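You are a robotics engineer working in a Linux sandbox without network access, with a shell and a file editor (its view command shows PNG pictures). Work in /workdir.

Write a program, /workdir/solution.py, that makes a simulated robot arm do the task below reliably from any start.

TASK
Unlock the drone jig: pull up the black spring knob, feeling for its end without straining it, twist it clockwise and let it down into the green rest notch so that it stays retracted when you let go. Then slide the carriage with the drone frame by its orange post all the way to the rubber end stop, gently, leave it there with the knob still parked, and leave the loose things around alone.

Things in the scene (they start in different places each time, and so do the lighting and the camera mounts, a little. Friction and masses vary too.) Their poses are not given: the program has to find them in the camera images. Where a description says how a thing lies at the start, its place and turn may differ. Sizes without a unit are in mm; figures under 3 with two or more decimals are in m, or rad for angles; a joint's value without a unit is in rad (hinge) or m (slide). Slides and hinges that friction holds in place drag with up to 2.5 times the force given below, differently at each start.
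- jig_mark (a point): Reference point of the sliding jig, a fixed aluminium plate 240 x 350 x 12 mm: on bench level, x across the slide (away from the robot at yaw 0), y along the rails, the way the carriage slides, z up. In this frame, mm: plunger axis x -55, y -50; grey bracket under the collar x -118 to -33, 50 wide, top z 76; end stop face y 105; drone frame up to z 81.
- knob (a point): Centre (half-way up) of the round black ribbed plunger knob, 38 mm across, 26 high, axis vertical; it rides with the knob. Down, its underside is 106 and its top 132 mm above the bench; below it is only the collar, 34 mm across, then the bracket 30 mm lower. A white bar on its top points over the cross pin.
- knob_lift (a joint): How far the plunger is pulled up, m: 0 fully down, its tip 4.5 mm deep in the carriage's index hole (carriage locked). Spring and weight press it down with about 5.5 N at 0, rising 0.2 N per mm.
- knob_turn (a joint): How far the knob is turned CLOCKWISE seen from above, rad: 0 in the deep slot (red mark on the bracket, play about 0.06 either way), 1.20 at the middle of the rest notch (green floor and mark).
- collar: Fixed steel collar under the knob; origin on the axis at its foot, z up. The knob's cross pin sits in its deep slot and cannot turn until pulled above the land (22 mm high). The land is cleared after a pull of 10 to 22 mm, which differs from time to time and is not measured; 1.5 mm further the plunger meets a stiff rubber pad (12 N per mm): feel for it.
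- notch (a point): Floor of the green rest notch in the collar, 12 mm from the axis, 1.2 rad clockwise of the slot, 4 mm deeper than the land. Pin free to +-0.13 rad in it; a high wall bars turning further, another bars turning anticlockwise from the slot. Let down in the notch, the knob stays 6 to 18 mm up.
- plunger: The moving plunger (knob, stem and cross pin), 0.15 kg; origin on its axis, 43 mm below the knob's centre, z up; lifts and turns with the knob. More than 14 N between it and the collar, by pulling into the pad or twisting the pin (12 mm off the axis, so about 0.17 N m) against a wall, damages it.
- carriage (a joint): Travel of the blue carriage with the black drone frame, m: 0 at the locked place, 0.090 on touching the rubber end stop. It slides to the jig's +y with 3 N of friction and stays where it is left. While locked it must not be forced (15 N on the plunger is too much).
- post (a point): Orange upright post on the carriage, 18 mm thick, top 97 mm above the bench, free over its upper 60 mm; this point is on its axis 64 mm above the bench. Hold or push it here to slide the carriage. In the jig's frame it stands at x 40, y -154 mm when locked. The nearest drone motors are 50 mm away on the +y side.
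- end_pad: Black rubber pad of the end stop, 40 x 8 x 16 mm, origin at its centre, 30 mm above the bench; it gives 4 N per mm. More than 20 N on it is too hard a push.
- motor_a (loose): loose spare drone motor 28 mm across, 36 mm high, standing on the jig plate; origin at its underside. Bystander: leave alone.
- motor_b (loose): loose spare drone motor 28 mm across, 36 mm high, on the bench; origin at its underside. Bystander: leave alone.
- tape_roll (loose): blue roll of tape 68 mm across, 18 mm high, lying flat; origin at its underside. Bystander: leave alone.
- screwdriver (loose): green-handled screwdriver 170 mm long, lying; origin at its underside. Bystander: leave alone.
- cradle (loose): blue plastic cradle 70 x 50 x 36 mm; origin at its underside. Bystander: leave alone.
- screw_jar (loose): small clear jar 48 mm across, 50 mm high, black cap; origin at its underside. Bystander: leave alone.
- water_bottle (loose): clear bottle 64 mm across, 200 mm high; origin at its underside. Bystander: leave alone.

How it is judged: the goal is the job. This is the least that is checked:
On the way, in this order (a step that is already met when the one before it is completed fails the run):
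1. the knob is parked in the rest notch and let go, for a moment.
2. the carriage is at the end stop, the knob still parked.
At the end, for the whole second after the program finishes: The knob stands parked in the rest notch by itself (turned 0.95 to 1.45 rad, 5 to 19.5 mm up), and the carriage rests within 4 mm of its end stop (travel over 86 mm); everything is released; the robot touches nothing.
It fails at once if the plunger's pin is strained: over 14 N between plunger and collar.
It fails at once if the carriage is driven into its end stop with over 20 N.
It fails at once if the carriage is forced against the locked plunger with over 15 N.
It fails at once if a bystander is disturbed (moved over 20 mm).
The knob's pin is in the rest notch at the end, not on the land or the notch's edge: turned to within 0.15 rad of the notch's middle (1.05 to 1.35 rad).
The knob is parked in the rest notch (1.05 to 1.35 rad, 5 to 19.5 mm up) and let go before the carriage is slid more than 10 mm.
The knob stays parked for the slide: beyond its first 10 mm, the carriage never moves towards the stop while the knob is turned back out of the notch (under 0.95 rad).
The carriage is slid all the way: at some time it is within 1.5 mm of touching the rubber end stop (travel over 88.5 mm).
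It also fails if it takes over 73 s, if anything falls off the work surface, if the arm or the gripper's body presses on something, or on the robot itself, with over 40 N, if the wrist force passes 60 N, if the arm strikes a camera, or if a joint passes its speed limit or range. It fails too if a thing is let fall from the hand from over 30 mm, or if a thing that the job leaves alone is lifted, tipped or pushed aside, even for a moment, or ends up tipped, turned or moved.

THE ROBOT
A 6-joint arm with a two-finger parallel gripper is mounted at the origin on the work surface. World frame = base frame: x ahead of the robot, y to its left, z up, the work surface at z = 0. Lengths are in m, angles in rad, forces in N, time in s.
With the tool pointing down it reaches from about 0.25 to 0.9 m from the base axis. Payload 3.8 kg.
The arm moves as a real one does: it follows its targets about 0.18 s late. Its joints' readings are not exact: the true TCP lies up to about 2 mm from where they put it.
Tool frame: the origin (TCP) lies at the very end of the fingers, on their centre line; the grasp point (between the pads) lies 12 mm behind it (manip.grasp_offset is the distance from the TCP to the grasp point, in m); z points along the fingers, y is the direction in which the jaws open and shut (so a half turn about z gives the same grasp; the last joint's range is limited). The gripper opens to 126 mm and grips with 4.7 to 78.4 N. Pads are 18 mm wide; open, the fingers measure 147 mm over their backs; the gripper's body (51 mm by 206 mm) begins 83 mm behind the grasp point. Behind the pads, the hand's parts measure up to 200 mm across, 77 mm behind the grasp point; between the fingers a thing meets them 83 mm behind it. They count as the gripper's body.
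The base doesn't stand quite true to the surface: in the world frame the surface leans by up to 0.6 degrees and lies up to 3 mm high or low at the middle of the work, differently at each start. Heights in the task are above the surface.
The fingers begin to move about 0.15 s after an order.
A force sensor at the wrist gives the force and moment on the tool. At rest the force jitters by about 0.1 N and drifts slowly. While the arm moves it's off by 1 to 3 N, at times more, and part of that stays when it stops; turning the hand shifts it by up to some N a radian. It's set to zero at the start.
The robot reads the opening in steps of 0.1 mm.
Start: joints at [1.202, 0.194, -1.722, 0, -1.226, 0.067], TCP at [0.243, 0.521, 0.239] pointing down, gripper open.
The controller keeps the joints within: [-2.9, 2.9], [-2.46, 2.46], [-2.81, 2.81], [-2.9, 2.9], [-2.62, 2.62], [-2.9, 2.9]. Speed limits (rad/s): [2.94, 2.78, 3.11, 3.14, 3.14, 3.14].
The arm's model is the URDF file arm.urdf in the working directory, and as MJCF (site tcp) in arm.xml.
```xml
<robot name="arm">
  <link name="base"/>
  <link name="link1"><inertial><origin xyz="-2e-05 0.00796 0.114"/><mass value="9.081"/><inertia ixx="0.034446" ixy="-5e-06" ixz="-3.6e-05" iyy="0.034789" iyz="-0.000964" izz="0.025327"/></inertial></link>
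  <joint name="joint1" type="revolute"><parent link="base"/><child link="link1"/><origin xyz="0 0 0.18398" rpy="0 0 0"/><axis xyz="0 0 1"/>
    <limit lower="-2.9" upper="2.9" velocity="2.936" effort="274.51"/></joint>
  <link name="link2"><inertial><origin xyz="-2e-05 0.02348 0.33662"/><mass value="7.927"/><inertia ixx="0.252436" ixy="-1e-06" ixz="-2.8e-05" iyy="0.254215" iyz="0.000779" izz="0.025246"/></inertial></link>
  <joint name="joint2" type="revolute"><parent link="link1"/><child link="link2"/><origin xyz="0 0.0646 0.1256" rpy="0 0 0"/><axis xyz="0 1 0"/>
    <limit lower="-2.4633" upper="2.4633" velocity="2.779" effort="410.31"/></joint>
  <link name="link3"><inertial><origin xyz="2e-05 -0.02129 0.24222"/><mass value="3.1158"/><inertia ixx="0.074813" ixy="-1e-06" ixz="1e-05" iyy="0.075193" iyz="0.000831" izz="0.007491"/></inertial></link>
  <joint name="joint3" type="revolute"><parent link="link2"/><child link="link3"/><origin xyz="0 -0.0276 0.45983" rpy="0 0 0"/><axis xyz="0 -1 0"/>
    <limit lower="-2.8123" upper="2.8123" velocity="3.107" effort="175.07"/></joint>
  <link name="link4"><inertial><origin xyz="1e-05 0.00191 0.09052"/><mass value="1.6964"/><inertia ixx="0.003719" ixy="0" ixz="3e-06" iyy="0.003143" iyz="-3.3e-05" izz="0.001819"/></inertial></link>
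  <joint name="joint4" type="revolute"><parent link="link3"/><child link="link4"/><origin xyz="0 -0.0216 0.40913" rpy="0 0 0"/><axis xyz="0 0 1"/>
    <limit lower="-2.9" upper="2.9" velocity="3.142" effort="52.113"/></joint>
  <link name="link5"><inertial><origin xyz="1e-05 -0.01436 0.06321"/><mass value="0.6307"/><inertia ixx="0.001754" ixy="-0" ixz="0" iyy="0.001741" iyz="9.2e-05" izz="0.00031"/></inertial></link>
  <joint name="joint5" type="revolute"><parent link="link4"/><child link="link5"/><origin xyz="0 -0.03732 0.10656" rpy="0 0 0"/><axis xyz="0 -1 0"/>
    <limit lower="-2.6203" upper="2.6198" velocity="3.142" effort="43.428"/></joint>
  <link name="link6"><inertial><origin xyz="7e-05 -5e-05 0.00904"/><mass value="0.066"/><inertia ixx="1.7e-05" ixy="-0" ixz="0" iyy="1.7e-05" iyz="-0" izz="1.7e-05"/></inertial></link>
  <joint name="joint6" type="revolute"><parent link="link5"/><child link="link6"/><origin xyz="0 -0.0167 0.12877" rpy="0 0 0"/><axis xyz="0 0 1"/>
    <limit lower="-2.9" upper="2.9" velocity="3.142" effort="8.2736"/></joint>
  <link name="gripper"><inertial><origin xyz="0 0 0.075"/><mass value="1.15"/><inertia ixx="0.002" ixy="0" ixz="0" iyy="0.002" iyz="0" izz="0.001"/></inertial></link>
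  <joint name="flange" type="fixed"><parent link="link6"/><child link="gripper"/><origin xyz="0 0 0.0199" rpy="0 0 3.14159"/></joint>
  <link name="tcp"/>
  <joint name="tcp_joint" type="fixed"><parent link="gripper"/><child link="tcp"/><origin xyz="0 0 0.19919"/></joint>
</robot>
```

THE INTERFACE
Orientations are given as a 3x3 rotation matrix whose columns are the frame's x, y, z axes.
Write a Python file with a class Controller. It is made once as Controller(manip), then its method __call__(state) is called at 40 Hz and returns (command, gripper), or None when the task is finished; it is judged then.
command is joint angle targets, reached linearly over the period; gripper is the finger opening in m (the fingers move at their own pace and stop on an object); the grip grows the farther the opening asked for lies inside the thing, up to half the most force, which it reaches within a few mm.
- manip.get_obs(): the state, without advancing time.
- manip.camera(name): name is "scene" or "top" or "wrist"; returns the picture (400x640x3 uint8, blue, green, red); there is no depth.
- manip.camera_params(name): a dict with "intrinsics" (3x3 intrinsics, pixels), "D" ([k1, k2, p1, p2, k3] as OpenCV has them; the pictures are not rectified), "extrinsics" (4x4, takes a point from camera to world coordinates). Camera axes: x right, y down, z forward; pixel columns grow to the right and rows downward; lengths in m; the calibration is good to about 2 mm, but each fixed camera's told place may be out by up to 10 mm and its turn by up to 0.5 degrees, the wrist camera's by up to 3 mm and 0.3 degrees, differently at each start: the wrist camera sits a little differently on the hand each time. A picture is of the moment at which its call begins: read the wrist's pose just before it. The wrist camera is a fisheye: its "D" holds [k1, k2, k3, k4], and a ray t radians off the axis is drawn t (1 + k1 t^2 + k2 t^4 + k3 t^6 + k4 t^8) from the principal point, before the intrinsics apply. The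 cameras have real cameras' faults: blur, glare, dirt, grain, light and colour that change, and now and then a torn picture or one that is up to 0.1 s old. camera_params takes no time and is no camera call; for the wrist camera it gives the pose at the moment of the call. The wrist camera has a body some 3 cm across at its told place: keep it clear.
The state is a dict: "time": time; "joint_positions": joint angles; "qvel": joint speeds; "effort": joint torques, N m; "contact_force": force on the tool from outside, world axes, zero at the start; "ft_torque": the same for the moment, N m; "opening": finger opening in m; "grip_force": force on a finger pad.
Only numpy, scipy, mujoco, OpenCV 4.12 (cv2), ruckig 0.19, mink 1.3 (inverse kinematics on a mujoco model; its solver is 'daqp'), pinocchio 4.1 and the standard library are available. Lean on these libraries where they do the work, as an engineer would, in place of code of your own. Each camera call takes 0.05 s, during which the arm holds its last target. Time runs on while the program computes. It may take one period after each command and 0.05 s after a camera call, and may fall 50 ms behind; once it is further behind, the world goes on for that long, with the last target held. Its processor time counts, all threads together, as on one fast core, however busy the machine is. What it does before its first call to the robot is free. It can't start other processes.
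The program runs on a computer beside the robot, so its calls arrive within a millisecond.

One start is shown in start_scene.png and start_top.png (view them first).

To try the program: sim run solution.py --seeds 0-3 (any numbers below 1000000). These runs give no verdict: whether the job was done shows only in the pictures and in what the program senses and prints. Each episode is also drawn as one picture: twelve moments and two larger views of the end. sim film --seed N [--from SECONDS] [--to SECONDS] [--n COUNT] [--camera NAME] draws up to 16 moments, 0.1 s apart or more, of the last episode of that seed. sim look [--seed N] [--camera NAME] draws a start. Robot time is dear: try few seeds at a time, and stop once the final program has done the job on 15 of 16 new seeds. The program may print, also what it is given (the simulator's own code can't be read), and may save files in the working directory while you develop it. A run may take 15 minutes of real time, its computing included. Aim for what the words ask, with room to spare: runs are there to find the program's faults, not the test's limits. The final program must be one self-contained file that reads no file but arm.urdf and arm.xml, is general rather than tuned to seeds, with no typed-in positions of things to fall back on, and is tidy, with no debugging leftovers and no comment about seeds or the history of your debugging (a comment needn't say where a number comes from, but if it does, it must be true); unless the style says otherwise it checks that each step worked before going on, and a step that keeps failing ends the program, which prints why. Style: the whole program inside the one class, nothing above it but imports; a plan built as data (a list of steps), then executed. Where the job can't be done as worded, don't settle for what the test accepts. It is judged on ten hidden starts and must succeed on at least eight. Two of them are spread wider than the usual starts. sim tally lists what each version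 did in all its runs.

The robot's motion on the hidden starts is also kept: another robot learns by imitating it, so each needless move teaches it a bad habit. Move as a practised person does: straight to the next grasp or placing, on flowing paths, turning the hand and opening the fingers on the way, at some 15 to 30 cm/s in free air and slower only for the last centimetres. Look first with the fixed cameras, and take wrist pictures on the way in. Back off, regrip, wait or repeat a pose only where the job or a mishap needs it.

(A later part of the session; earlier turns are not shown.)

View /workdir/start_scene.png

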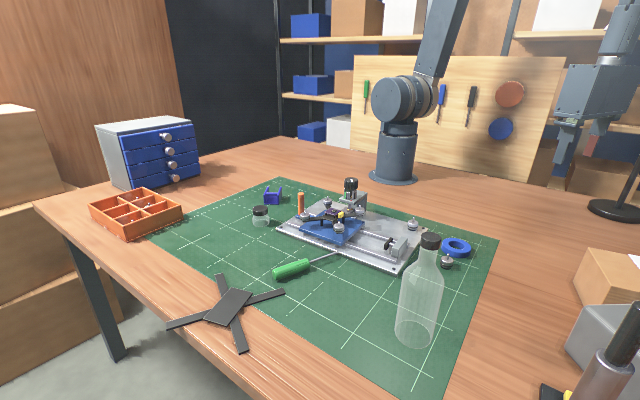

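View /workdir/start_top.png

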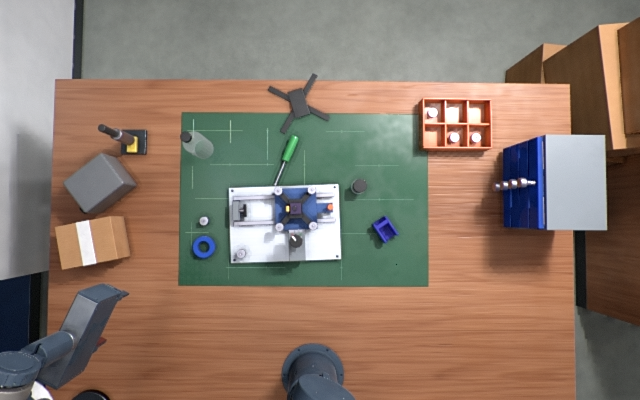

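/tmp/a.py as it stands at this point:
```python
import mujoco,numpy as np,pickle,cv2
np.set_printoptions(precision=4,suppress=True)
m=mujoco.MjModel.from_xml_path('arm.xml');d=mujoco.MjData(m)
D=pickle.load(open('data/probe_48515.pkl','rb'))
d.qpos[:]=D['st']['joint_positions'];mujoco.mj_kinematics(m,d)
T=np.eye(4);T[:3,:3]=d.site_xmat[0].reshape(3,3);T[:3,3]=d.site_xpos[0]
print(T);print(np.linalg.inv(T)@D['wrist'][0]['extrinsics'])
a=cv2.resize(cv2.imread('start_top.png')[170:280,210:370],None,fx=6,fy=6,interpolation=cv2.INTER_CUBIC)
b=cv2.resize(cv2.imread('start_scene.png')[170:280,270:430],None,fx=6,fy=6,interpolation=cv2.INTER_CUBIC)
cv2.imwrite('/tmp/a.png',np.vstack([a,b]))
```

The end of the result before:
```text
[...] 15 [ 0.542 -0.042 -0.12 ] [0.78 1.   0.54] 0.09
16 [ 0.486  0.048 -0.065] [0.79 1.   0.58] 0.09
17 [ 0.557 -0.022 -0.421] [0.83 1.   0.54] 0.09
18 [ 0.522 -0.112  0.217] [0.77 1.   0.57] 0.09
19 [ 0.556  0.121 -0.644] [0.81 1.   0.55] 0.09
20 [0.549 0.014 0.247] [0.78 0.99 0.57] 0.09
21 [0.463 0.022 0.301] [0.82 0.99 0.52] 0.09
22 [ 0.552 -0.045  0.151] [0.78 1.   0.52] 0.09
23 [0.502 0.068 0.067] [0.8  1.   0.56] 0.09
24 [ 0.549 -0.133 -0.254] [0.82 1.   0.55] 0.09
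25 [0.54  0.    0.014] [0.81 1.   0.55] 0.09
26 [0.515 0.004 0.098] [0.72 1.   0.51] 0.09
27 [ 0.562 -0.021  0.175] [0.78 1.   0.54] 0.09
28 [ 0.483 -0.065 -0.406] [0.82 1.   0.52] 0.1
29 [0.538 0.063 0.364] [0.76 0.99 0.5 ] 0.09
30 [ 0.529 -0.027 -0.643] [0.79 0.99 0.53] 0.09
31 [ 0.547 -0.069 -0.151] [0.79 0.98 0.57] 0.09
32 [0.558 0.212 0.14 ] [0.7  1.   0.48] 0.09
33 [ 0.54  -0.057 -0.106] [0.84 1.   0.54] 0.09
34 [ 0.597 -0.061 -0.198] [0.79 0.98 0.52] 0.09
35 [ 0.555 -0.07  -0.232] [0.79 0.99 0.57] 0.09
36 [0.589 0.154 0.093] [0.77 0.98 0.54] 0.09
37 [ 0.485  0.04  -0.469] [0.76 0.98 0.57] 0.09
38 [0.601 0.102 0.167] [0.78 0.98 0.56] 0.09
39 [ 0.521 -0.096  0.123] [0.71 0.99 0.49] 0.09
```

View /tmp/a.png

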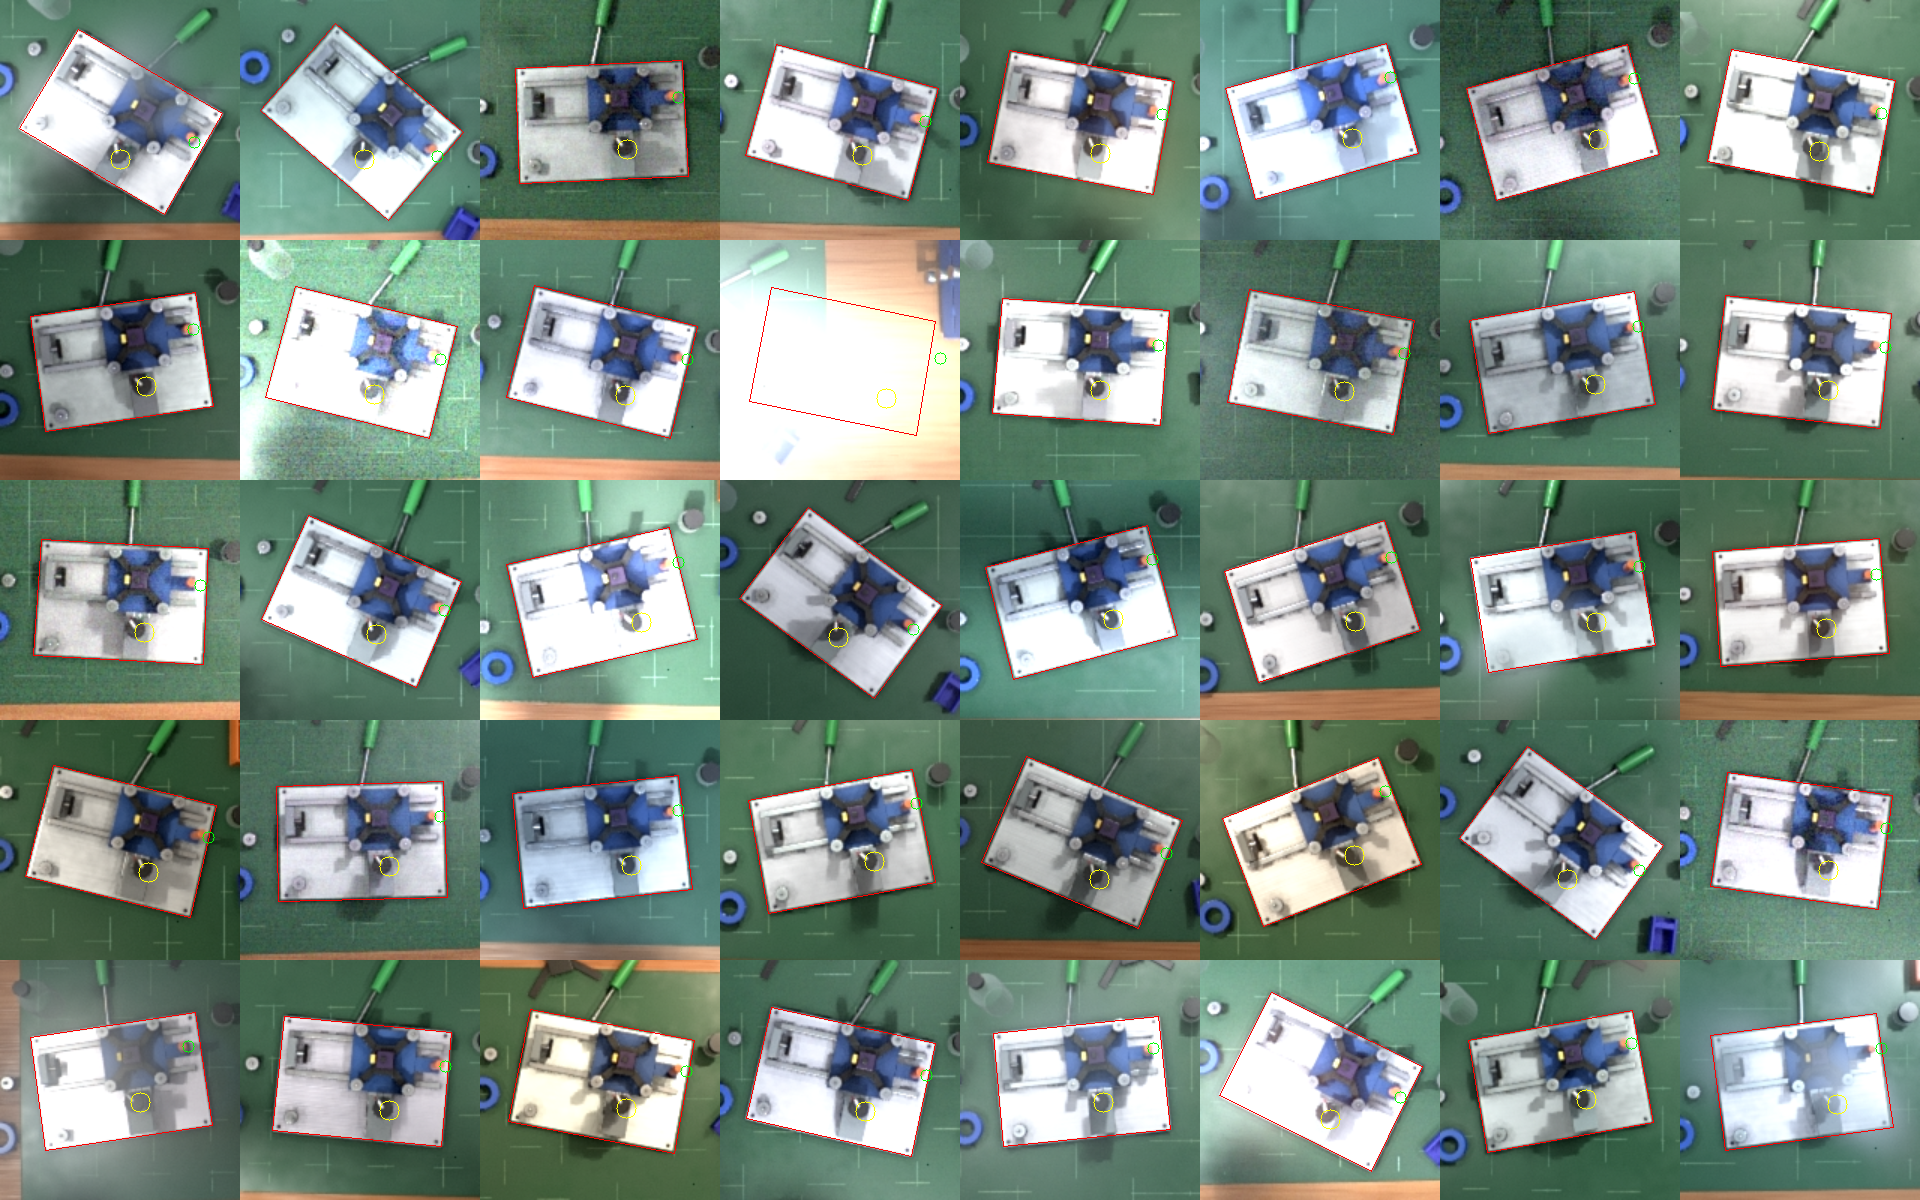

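```bash
cd /workdir; f=$(sim look --seed 11 --camera scene | sed 's/picture: //'); python -c "
import cv2,numpy as np
cv2.imwrite('/tmp/a.png',cv2.resize(np.vstack([cv2.imread('data/top/11.png'),cv2.imread('$f')]),None,fx=2,fy=2))"
```

View /tmp/a.png

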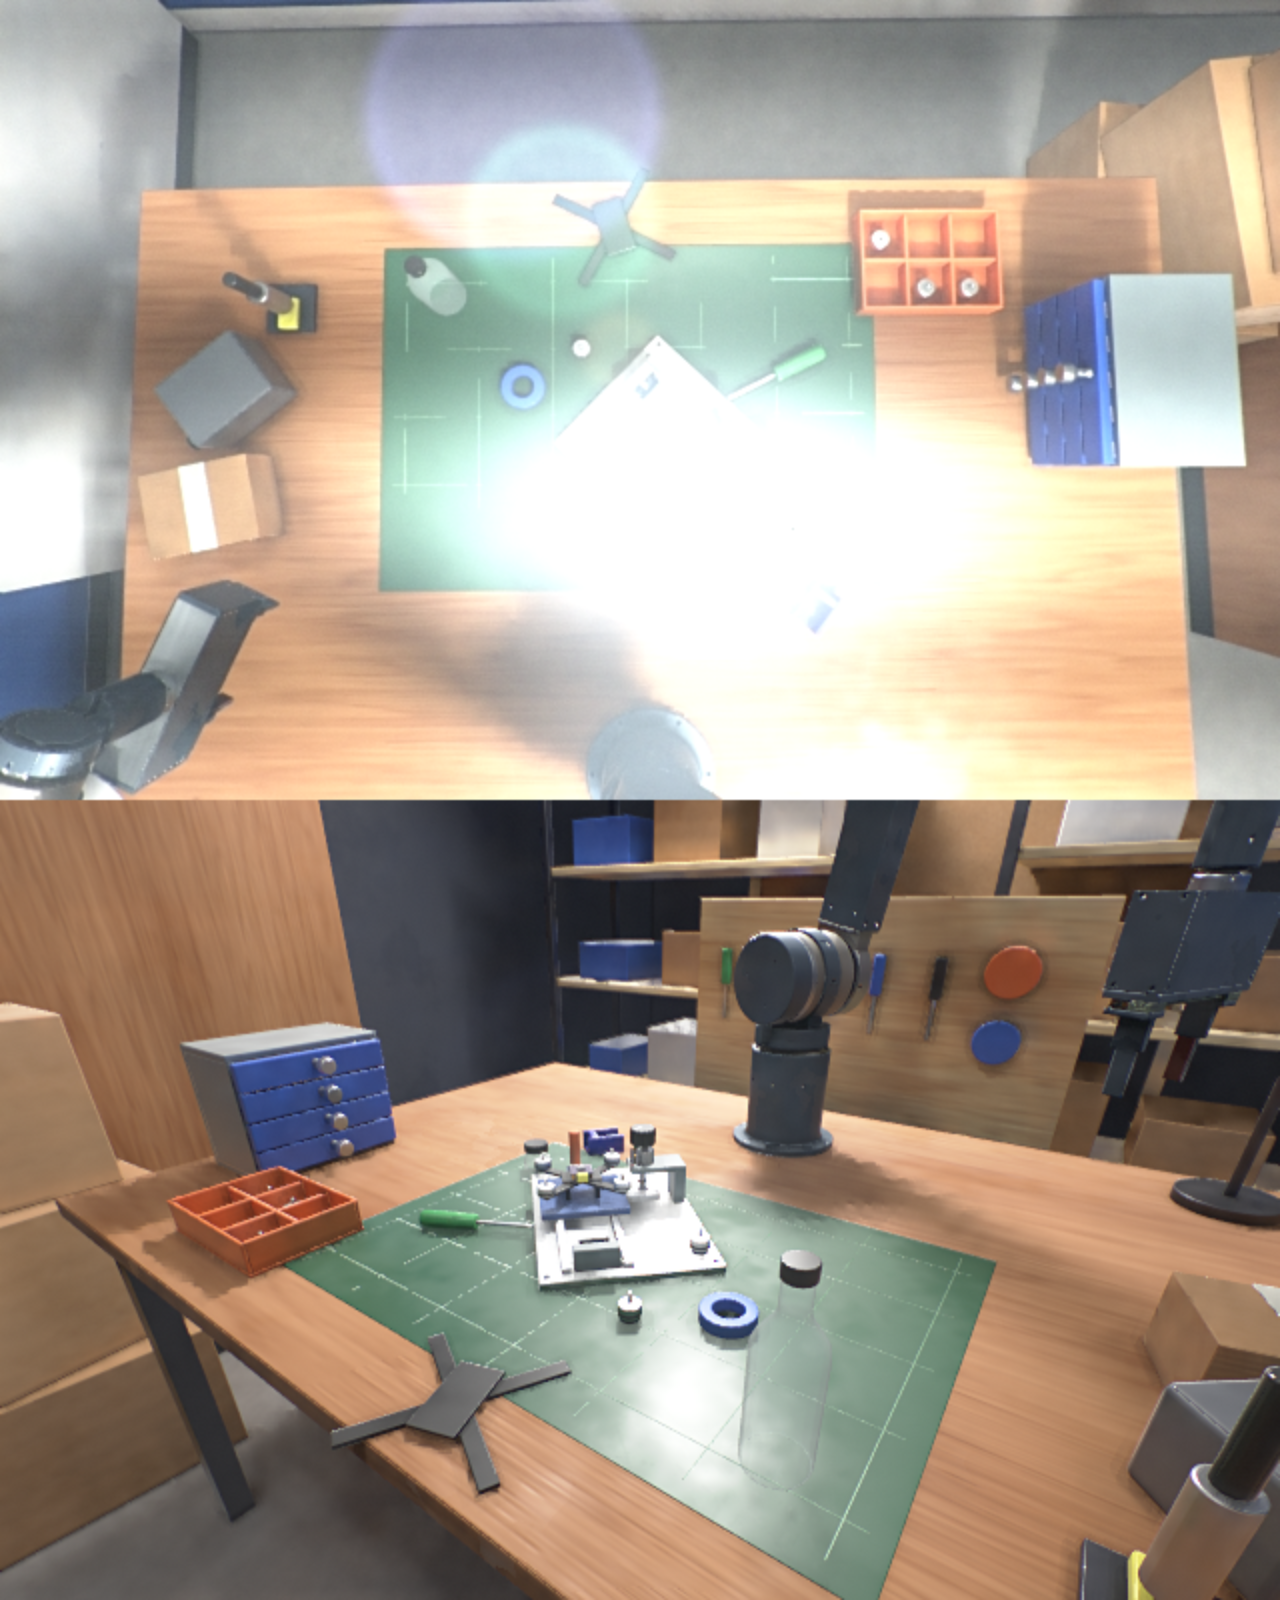

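```bash
cd /workdir; cp solution.py dev/vision0.py; cat > dev/survey_tail.py <<'E'

import pickle,time
Base=Controller
class Controller(Base):
    def __init__(s,m):
        super().__init__(m)
        s.model=mujoco.MjModel.from_xml_path('arm.xml');s.data=mujoco.MjData(s.model)
        s.g=s.run();s.log=[];s.views=[];s.grip=.1
    def fk(s,q):
        s.data.qpos[:]=q;mujoco.mj_kinematics(s.model,s.data);mujoco.mj_comPos(s.model,s.data)
        return s.data.site_xpos[0].copy(),s.data.site_xmat[0].reshape(3,3).copy()
    def ik(s):
        c,n=np.cos(s.cmd[3]),np.sin(s.cmd[3]);G=np.array([[c,n,0],[n,-c,0],[0,0,-1]]);J=np.zeros((6,6))
        for _ in range(3):
            p,R=s.fk(s.q);mujoco.mj_jacSite(s.model,s.data,J[:3],J[3:],0)
            s.q=s.q+np.linalg.solve(J,np.r_[s.cmd[:3]-p,.5*np.cross(R.T,G.T).sum(0)])
    def view(s,n):
        v=dict(s.manip.camera_params(n));st=s.manip.get_obs();v.update(image=s.manip.camera(n),name=n,st=st,tcp=s.fk(st['joint_positions']));s.views.append(v);return dict(v,image=v['image'].astype(np.float32))
    def go(s,g,T,pics=()):
        a=s.cmd.copy();n=int(T*40)
        for i in range(1,n+1):
            u=i/n;s.cmd=a+(np.array(g)-a)*u**3*(10-15*u+6*u*u)
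            if i in [int(p*n) for p in pics]: s.view('wrist')
            yield
    def run(s):
        s.q=s.st['joint_positions'].copy();p,R=s.fk(s.q);s.cmd=np.r_[p,np.arctan2(R[1,0],R[0,0])]
        s.view('scene');r=s.find_jig(s.view('top'));print(r);j=r[0];s.j=j
        k=j[:2]+s.rot(j[2])@(s.KNOB_XY+[0,.005]);po=j[:2]+s.rot(j[2])@(s.POST_XY+[0,.005])
        yield from s.go([*k,.19,j[2]+1.2],2.6,(.7,.8,.9,1))
        yield from s.go([*k,.15,j[2]+1.2],.5)
        yield from s.go(s.cmd,.5,(1,))
        yield from s.go([*k,.112,j[2]+1.2],.5)
        yield from s.go(s.cmd,.5,(1,))
        yield from s.go([*k,.112,j[2]],1.2)
        yield from s.go(s.cmd,.5,(1,))
        yield from s.go([*k,.17,j[2]],.6,(1,))
        yield from s.go([*po,.15,j[2]],1,(.6,1))
        yield from s.go([*po,.11,j[2]],.5)
        yield from s.go(s.cmd,.5,(1,))
    def __call__(s,st):
        s.st=st
        try: next(s.g)
        except StopIteration:
            pickle.dump((s.log,s.views,s.j),open('data/survey_%d.pkl'%(s.views[1]['extrinsics'][0,3]*1e5),'wb'));return None
        s.ik();p,R=s.fk(st['joint_positions'])
        s.log.append(np.r_[st['time'],s.cmd,p,np.arctan2(R[1,0],R[0,0]),st['contact_force'],st['ft_torque'],st['opening'],st['grip_force']])
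        return s.q,s.grip
E
cat dev/vision0.py dev/survey_tail.py > dev/survey.py; sim run dev/survey.py --seeds 0-2; ls data; python -c "import matplotlib; print(matplotlib.__version__)"
cat > /tmp/a.py <<'E'
import pickle,cv2,numpy as np
L,V,j=pickle.load(open('data/survey_48515.pkl','rb'))
I=[v['image'] for v in V[1:]]
cv2.imwrite('/tmp/a.png',np.vstack([np.hstack(I[i:i+3]) for i in range(0,12,3)]))
E
python /tmp/a.py
```

View /tmp/a.png

```text
seed 0: ran (10.9 s, 0.05 s of it while the program computed)
  peaks (forces smoothed over 0.04 s; joint_speed as a share of its limit): {'wrist_N': 1.45, 'joint_speed': 0.56}
  printed:
    (array([ 0.4983606 ,  0.16177909, -0.53684215]), 0.7951548099517822, np.float64(1.0), 0.5208659768104553)
seed 1: ran (10.9 s, 0.05 s of it while the program computed)
  peaks (forces smoothed over 0.04 s; joint_speed as a share of its limit): {'wrist_N': 1.45, 'joint_speed': 0.56}
  printed:
    (array([ 0.5082386 , -0.00777414, -0.72944048]), 0.802604615688324, np.float64(0.9916666666666667), 0.5335381627082825)
seed 2: ran (10.91 s, 0.06 s of it while the program computed)
  peaks (forces smoothed over 0.04 s; joint_speed as a share of its limit): {'wrist_N': 1.48, 'joint_speed': 0.56}
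  printed:
    (array([0.49705531, 0.04967032, 0.0584612 ]), 0.8153375387191772, np.float64(1.0), 0.5623930096626282)
seed 0 drawn, picture: /workdir/pics/film_5_0.png
seed 1 drawn, picture: /workdir/pics/film_5_1.png
seed 2 drawn, picture: /workdir/pics/film_5_2.png
3 run
probe_47286.pkl
probe_48515.pkl
survey_47286.pkl
survey_47520.pkl
survey_48515.pkl
top
Traceback (most recent call last):
  File "<string>", line 1, in <module>
    import matplotlib; print(matplotlib.__version__)
    ^^^^^^^^^^^^^^^^^
ModuleNotFoundError: No module named 'matplotlib'
```

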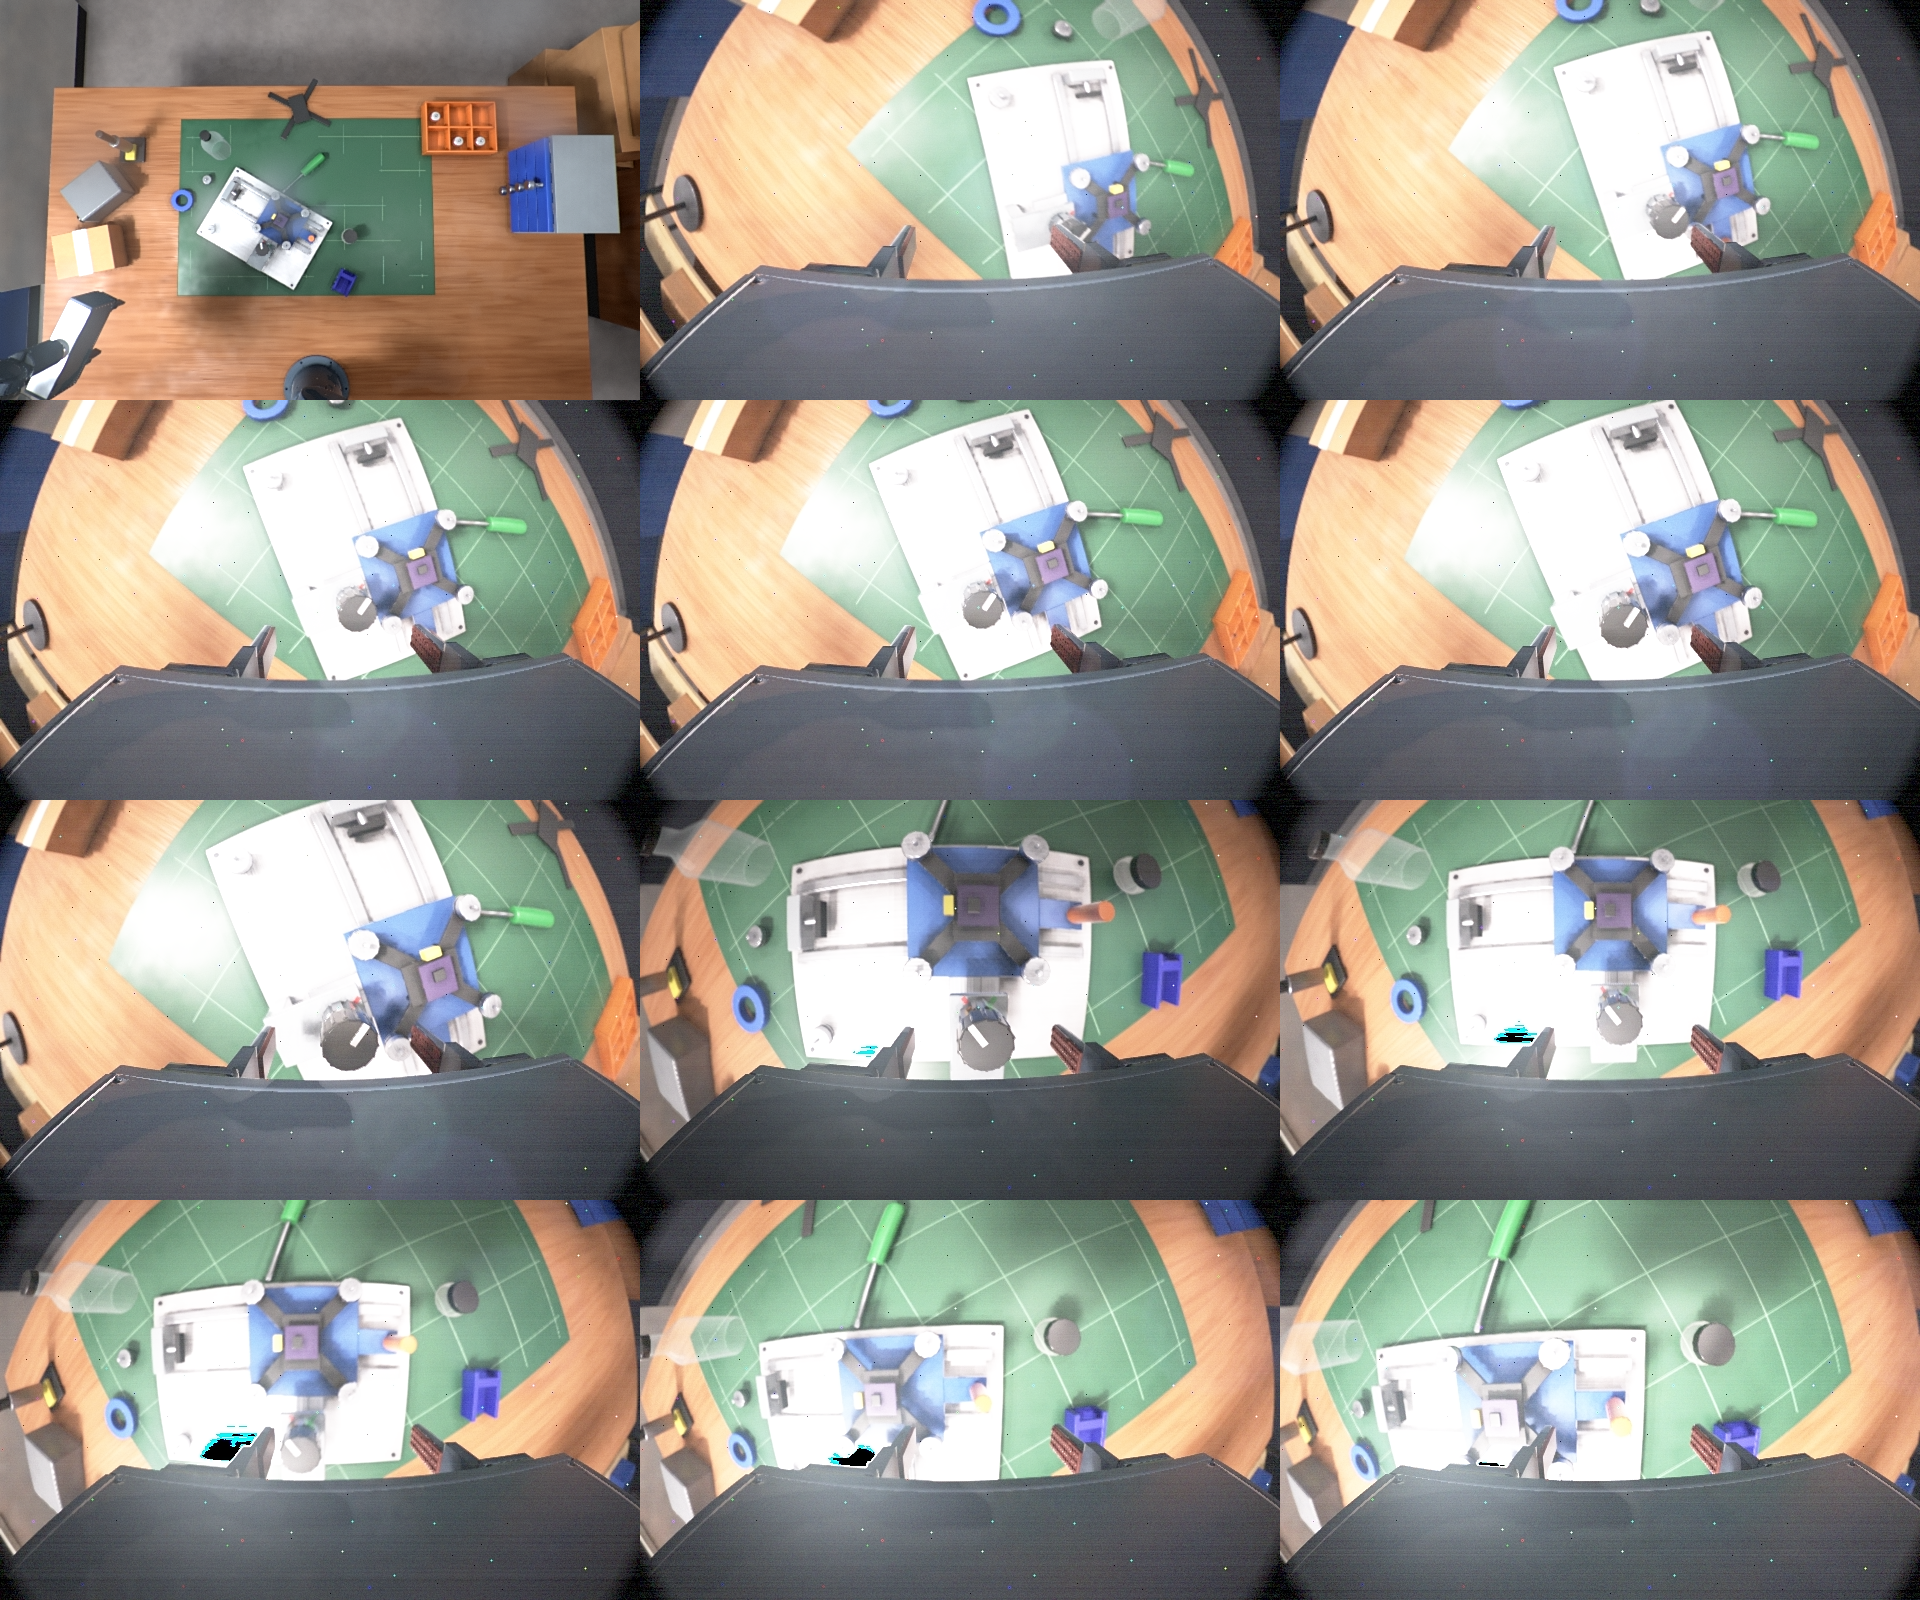

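```bash
cd /workdir; cat > /tmp/a.py <<'E'
import sys;sys.path.insert(0,'dev')
import pickle,cv2,numpy as np,glob
from vision0 import Controller
np.set_printoptions(precision=3,suppress=True,linewidth=200)
c=Controller(None);rows=[]
for f in sorted(glob.glob('data/survey*')):
    L,V,j=pickle.load(open(f,'rb'))
    k=j[:2]+c.rot(j[2])@(c.KNOB_XY+[0,.005]);po=j[:2]+c.rot(j[2])@(c.POST_XY+[0,.005])
    r=[]
    for i,(p,z,R) in [(3,(k,.132,19)),(4,(k,.132,19)),(6,(k,.132,19)),(7,(k,.132,19)),(8,(k,.132,19)),(8,(po,.097,9)),(11,(po,.097,9)),(12,(po,.097,9))]:
        o=c.sample(V[i],c.grid(p,(.04,.04),1/3000),z);cv2.circle(o,(120,120),R*3,(0,255,0));r.append(o)
    rows.append(np.hstack(r))
    print(f,j,'scene',c.find_jig(dict(V[0],image=V[0]['image'].astype('f'))))
    for v in V[2:]:
        p,s=c.fit_plate(dict(v,image=v['image'].astype('f')),j);print('  ',(p-j)*1000,round(s,2))
cv2.imwrite('/tmp/a.png',np.vstack(rows))
L=np.array(L)
for l in L[::8]: print(l[0].round(2),l[1:5],(l[5:9]-l[1:5])*1000,l[9:12],l[12:15],l[15:])
E
python /tmp/a.py
```

View /tmp/a.png

View /workdir/pics/film_5_1.png

```text
data/survey_47286.pkl [ 0.508 -0.008 -0.729] scene (array([ 0.536, -0.011, -0.732]), 0.5135746002197266, np.float64(0.8), 0.418851375579834)
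   [  7.268 -14.765   2.364] 0.75
   [  7.886 -13.982  -0.724] 0.82
   [  8.425 -13.646   0.829] 0.86
   [  8.477 -13.677   2.732] 0.83
   [  8.245 -13.71    4.521] 0.78
   [  7.803 -13.828   2.976] 0.64
   [  9.521 -12.985   4.539] 0.8
   [ 10.53  -11.333   5.774] 0.87
   [ 10.    -13.205   1.979] 0.8
   [ 9.552 -9.413  0.299] 0.83
   [ 9.651 -2.776  4.156] 0.47
data/survey_47520.pkl [0.497 0.05  0.058] scene (array([0.502, 0.058, 0.083]), 0.6621274352073669, np.float64(0.675), 0.48168471455574036)
   [-5.924 -2.655 -3.495] 0.73
   [-5.311 -3.804  1.171] 0.68
   [-5.2   -3.285  0.487] 0.82
   [-5.151 -3.132  2.671] 0.9
   [-5.613 -3.169  3.087] 0.84
   [-5.868 -3.616  3.091] 0.71
   [-8.596 -3.742  2.802] 0.83
   [-8.072 -3.716  2.913] 0.88
   [-7.765 -4.315  1.937] 0.84
   [ 2.354 -4.384 -1.377] 0.63
   [-8.008 -5.07  -1.958] 0.71
data/survey_48515.pkl [ 0.498  0.162 -0.537] scene (array([ 0.481,  0.154, -0.529]), 0.562149703502655, np.float64(0.7166666666666667), 0.4462509751319885)
   [-4.781 -4.35   3.109] 0.75
   [-4.221 -3.666  6.061] 0.85
   [-4.664 -3.487  5.881] 0.91
   [-4.793 -3.194  7.496] 0.88
   [-4.73  -3.425  7.652] 0.81
   [-4.139 -3.108 11.478] 0.66
   [-7.094 -0.633  9.678] 0.77
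   [-6.524 -0.477  9.753] 0.83
   [-6.881  0.015  8.566] 0.9
   [5.608 5.157 5.815] 0.74
   [-8.659  0.287  8.633] 0.75
0.0 [0.242 0.521 0.237 1.135] [-0.002  0.003  0.     0.004] [0. 0. 0.] [-0. -0.  0.] [0.126 0.   ]
0.35 [0.243 0.518 0.237 1.132] [-1.053  2.091  0.268  2.672] [ 0.064  0.13  -0.005] [ 0.    -0.005 -0.002] [0.121 0.   ]
0.55 [0.249 0.508 0.236 1.119] [-6.385 10.646  1.744 14.968] [-0.422  0.485 -0.258] [0.045 0.027 0.006] [0.101 0.   ]
0.75 [0.26  0.486 0.233 1.091] [-11.601  21.347   2.702  28.179] [-0.783  0.203  0.351] [ 0.03   0.018 -0.004] [0.1 0. ]
0.95 [0.277 0.452 0.229 1.047] [-16.612  32.659   4.184  42.13 ] [-0.459 -0.053 -0.281] [0.026 0.01  0.005] [0.1 0. ]
1.15 [0.3   0.407 0.223 0.99 ] [-21.316  42.489   5.555  54.728] [ 0.376  0.346 -0.076] [0.015 0.    0.002] [0.1 0. ]
1.35 [0.325 0.356 0.216 0.925] [-24.754  49.275   6.535  63.823] [-0.111  0.703 -0.959] [ 0.008 -0.005 -0.   ] [0.1 0. ]
1.55 [0.352 0.303 0.209 0.857] [-26.007  51.558   6.91   67.036] [0.37  0.525 0.057] [ 0.002 -0.018 -0.001] [0.1 0. ]
1.75 [0.377 0.253 0.203 0.793] [-24.822  48.941   6.638  63.487] [ 0.633  0.383 -0.458] [-0.011 -0.021 -0.01 ] [0.1 0. ]
2.0 [0.398 0.211 0.198 0.739] [-15.812  30.442   4.291  38.67 ] [ 1.339 -1.19  -0.057] [-0.085 -0.075 -0.006] [0.1 0. ]
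2.2 [0.414 0.179 0.194 0.699] [-15.348  29.194   4.421  36.97 ] [ 0.172 -0.277 -0.124] [ 0.002 -0.024 -0.005] [0.1 0. ]
2.45 [0.424 0.16  0.191 0.674] [-8.11  15.926  5.339 18.86 ] [ 1.126 -0.036  0.152] [-0.031 -0.05  -0.005] [0.1 0. ]
2.7 [0.428 0.152 0.19  0.664] [-4.366  5.337  0.519  6.837] [ 1.16  -0.451 -0.58 ] [-0.05  -0.047 -0.01 ] [0.1 0. ]
2.95 [0.428 0.151 0.19  0.663] [-2.483  0.011 -1.5    1.049] [ 1.386 -0.435  0.006] [-0.028 -0.052 -0.008] [0.1 0. ]
3.15 [0.428 0.151 0.174 0.663] [-0.346  0.174 15.003  0.487] [ 0.971 -0.716 -0.165] [-0.042 -0.013 -0.006] [0.1 0. ]
3.35 [0.428 0.151 0.151 0.663] [ 4.645  2.334 24.607  0.404] [ 1.423 -0.942  0.784] [-0.013 -0.068 -0.006] [0.1 0. ]
3.55 [0.428 0.151 0.15  0.663] [-1.102 -0.447  1.733  0.031] [ 0.947 -0.826 -1.334] [-0.025 -0.008 -0.011] [0.1 0. ]
3.75 [0.428 0.151 0.15  0.663] [ 0.082  0.059 -0.021 -0.033] [ 1.185 -0.394 -0.402] [-0.02  -0.046 -0.008] [0.1 0. ]
4.0 [0.428 0.151 0.15  0.663] [ 0.321  0.166  0.021 -0.03 ] [ 0.933 -0.408 -0.203] [-0.018 -0.035 -0.012] [0.1 0. ]
4.2 [0.428 0.151 0.135 0.663] [ 0.658  0.318 14.972 -0.027] [ 1.118 -0.532  0.385] [-0.025 -0.037  0.003] [0.1 0. ]
4.4 [0.428 0.151 0.113 0.663] [ 1.112  0.524 21.205 -0.026] [ 0.818 -0.206  0.339] [-0.021 -0.049 -0.008] [0.1 0. ]
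4.6 [0.428 0.151 0.112 0.663] [-1.774 -0.786  1.226 -0.034] [ 1.126 -0.38  -0.907] [-0.03  -0.028 -0.007] [0.1 0. ]
4.8 [0.428 0.151 0.112 0.663] [-0.39  -0.156 -0.326 -0.029] [ 1.144 -0.434 -0.208] [-0.027 -0.045 -0.002] [0.1 0. ]
5.05 [0.428 0.151 0.112 0.663] [-0.158 -0.054 -0.329  0.075] [ 0.938 -0.492 -0.066] [-0.027 -0.038 -0.004] [0.1 0. ]
5.25 [0.428 0.151 0.112 0.605] [-0.153 -0.05  -0.328 57.008] [ 0.93  -0.92  -0.078] [-0.025 -0.038  0.002] [0.1 0. ]
5.45 [0.428 0.151 0.112 0.373] [ -0.152  -0.052  -0.328 209.63 ] [ 1.132 -0.67   0.192] [-0.028 -0.041 -0.003] [0.1 0. ]
5.65 [0.428 0.151 0.112 0.016] [ -0.152  -0.051  -0.329 334.054] [ 1.341 -1.13   0.381] [-0.043 -0.063 -0.008] [0.1 0. ]
5.85 [ 0.428  0.151  0.112 -0.321] [ -0.154  -0.05   -0.329 330.666] [ 2.296 -2.194 -0.182] [-0.067 -0.077 -0.025] [0.1 0. ]
6.05 [ 0.428  0.151  0.112 -0.507] [ -0.153  -0.05   -0.328 200.407] [ 2.21  -2.928  0.054] [-0.112 -0.081 -0.038] [0.1 0. ]
6.25 [ 0.428  0.151  0.112 -0.537] [-0.151 -0.051 -0.328 52.337] [ 1.861 -3.479  0.022] [-0.121 -0.077 -0.043] [0.1 0. ]
6.45 [ 0.428  0.151  0.112 -0.537] [-0.153 -0.05  -0.329  7.094] [ 2.106 -3.463  0.009] [-0.12  -0.077 -0.042] [0.1 0. ]
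6.65 [ 0.428  0.151  0.112 -0.537] [-0.153 -0.051 -0.329  0.973] [ 2.079 -3.567 -0.059] [-0.124 -0.074 -0.044] [0.1 0. ]
6.9 [ 0.428  0.151  0.116 -0.537] [-0.154 -0.052 -4.071  0.112] [ 1.942 -3.595  0.17 ] [-0.126 -0.076 -0.037] [0.1 0. ]
7.1 [ 0.428  0.151  0.146 -0.537] [ -2.075  -0.921 -31.364  -0.006] [ 1.986 -3.352 -1.146] [-0.132 -0.063 -0.043] [0.1 0. ]
7.3 [ 0.428  0.151  0.169 -0.537] [ -1.565  -0.686 -25.7    -0.003] [ 2.252 -3.699 -0.035] [-0.133 -0.088 -0.035] [0.1 0. ]
7.55 [ 0.429  0.149  0.17  -0.537] [ 0.014  2.45  -1.451  0.002] [ 2.434 -3.28   0.454] [-0.117 -0.083 -0.038] [0.1 0. ]
7.75 [ 0.434  0.124  0.166 -0.537] [-4.889 23.458  2.642  0.509] [ 1.714 -2.688 -0.002] [-0.067 -0.056 -0.035] [0.1 0. ]
7.95 [ 0.444  0.076  0.159 -0.537] [-8.073 46.302  9.075  2.861] [ 1.648 -2.566  0.833] [-0.065 -0.051 -0.033] [0.1 0. ]
8.2 [ 0.453  0.031  0.153 -0.537] [-5.63  37.005 11.18  -2.618] [ 1.583 -3.259  0.377] [-0.131 -0.072 -0.038] [0.1 0. ]
8.4 [ 0.456  0.014  0.15  -0.537] [-3.097 18.629  8.146 -3.207] [ 2.242 -4.329  0.383] [-0.184 -0.079 -0.03 ] [0.1 0. ]
8.65 [ 0.457  0.013  0.146 -0.537] [-0.786  0.533  5.902 -3.194] [ 2.091 -4.278 -0.287] [-0.154 -0.076 -0.043] [0.1 0. ]
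8.85 [ 0.457  0.013  0.119 -0.537] [ 3.462  0.78  26.852  0.209] [ 2.184 -3.319  0.723] [-0.127 -0.107 -0.038] [0.1 0. ]
9.05 [ 0.457  0.013  0.11  -0.537] [ 0.118  0.394 10.033  0.668] [ 1.535 -4.017 -0.723] [-0.139 -0.063 -0.036] [0.1 0. ]
9.25 [ 0.457  0.013  0.11  -0.537] [-0.908  0.276 -0.194  0.732] [ 2.269 -3.575  0.073] [-0.134 -0.1   -0.039] [0.1 0. ]
9.45 [ 0.457  0.013  0.11  -0.537] [ 0.001  0.379 -0.189  0.745] [ 2.192 -3.521 -0.014] [-0.133 -0.082 -0.033] [0.1 0. ]
```

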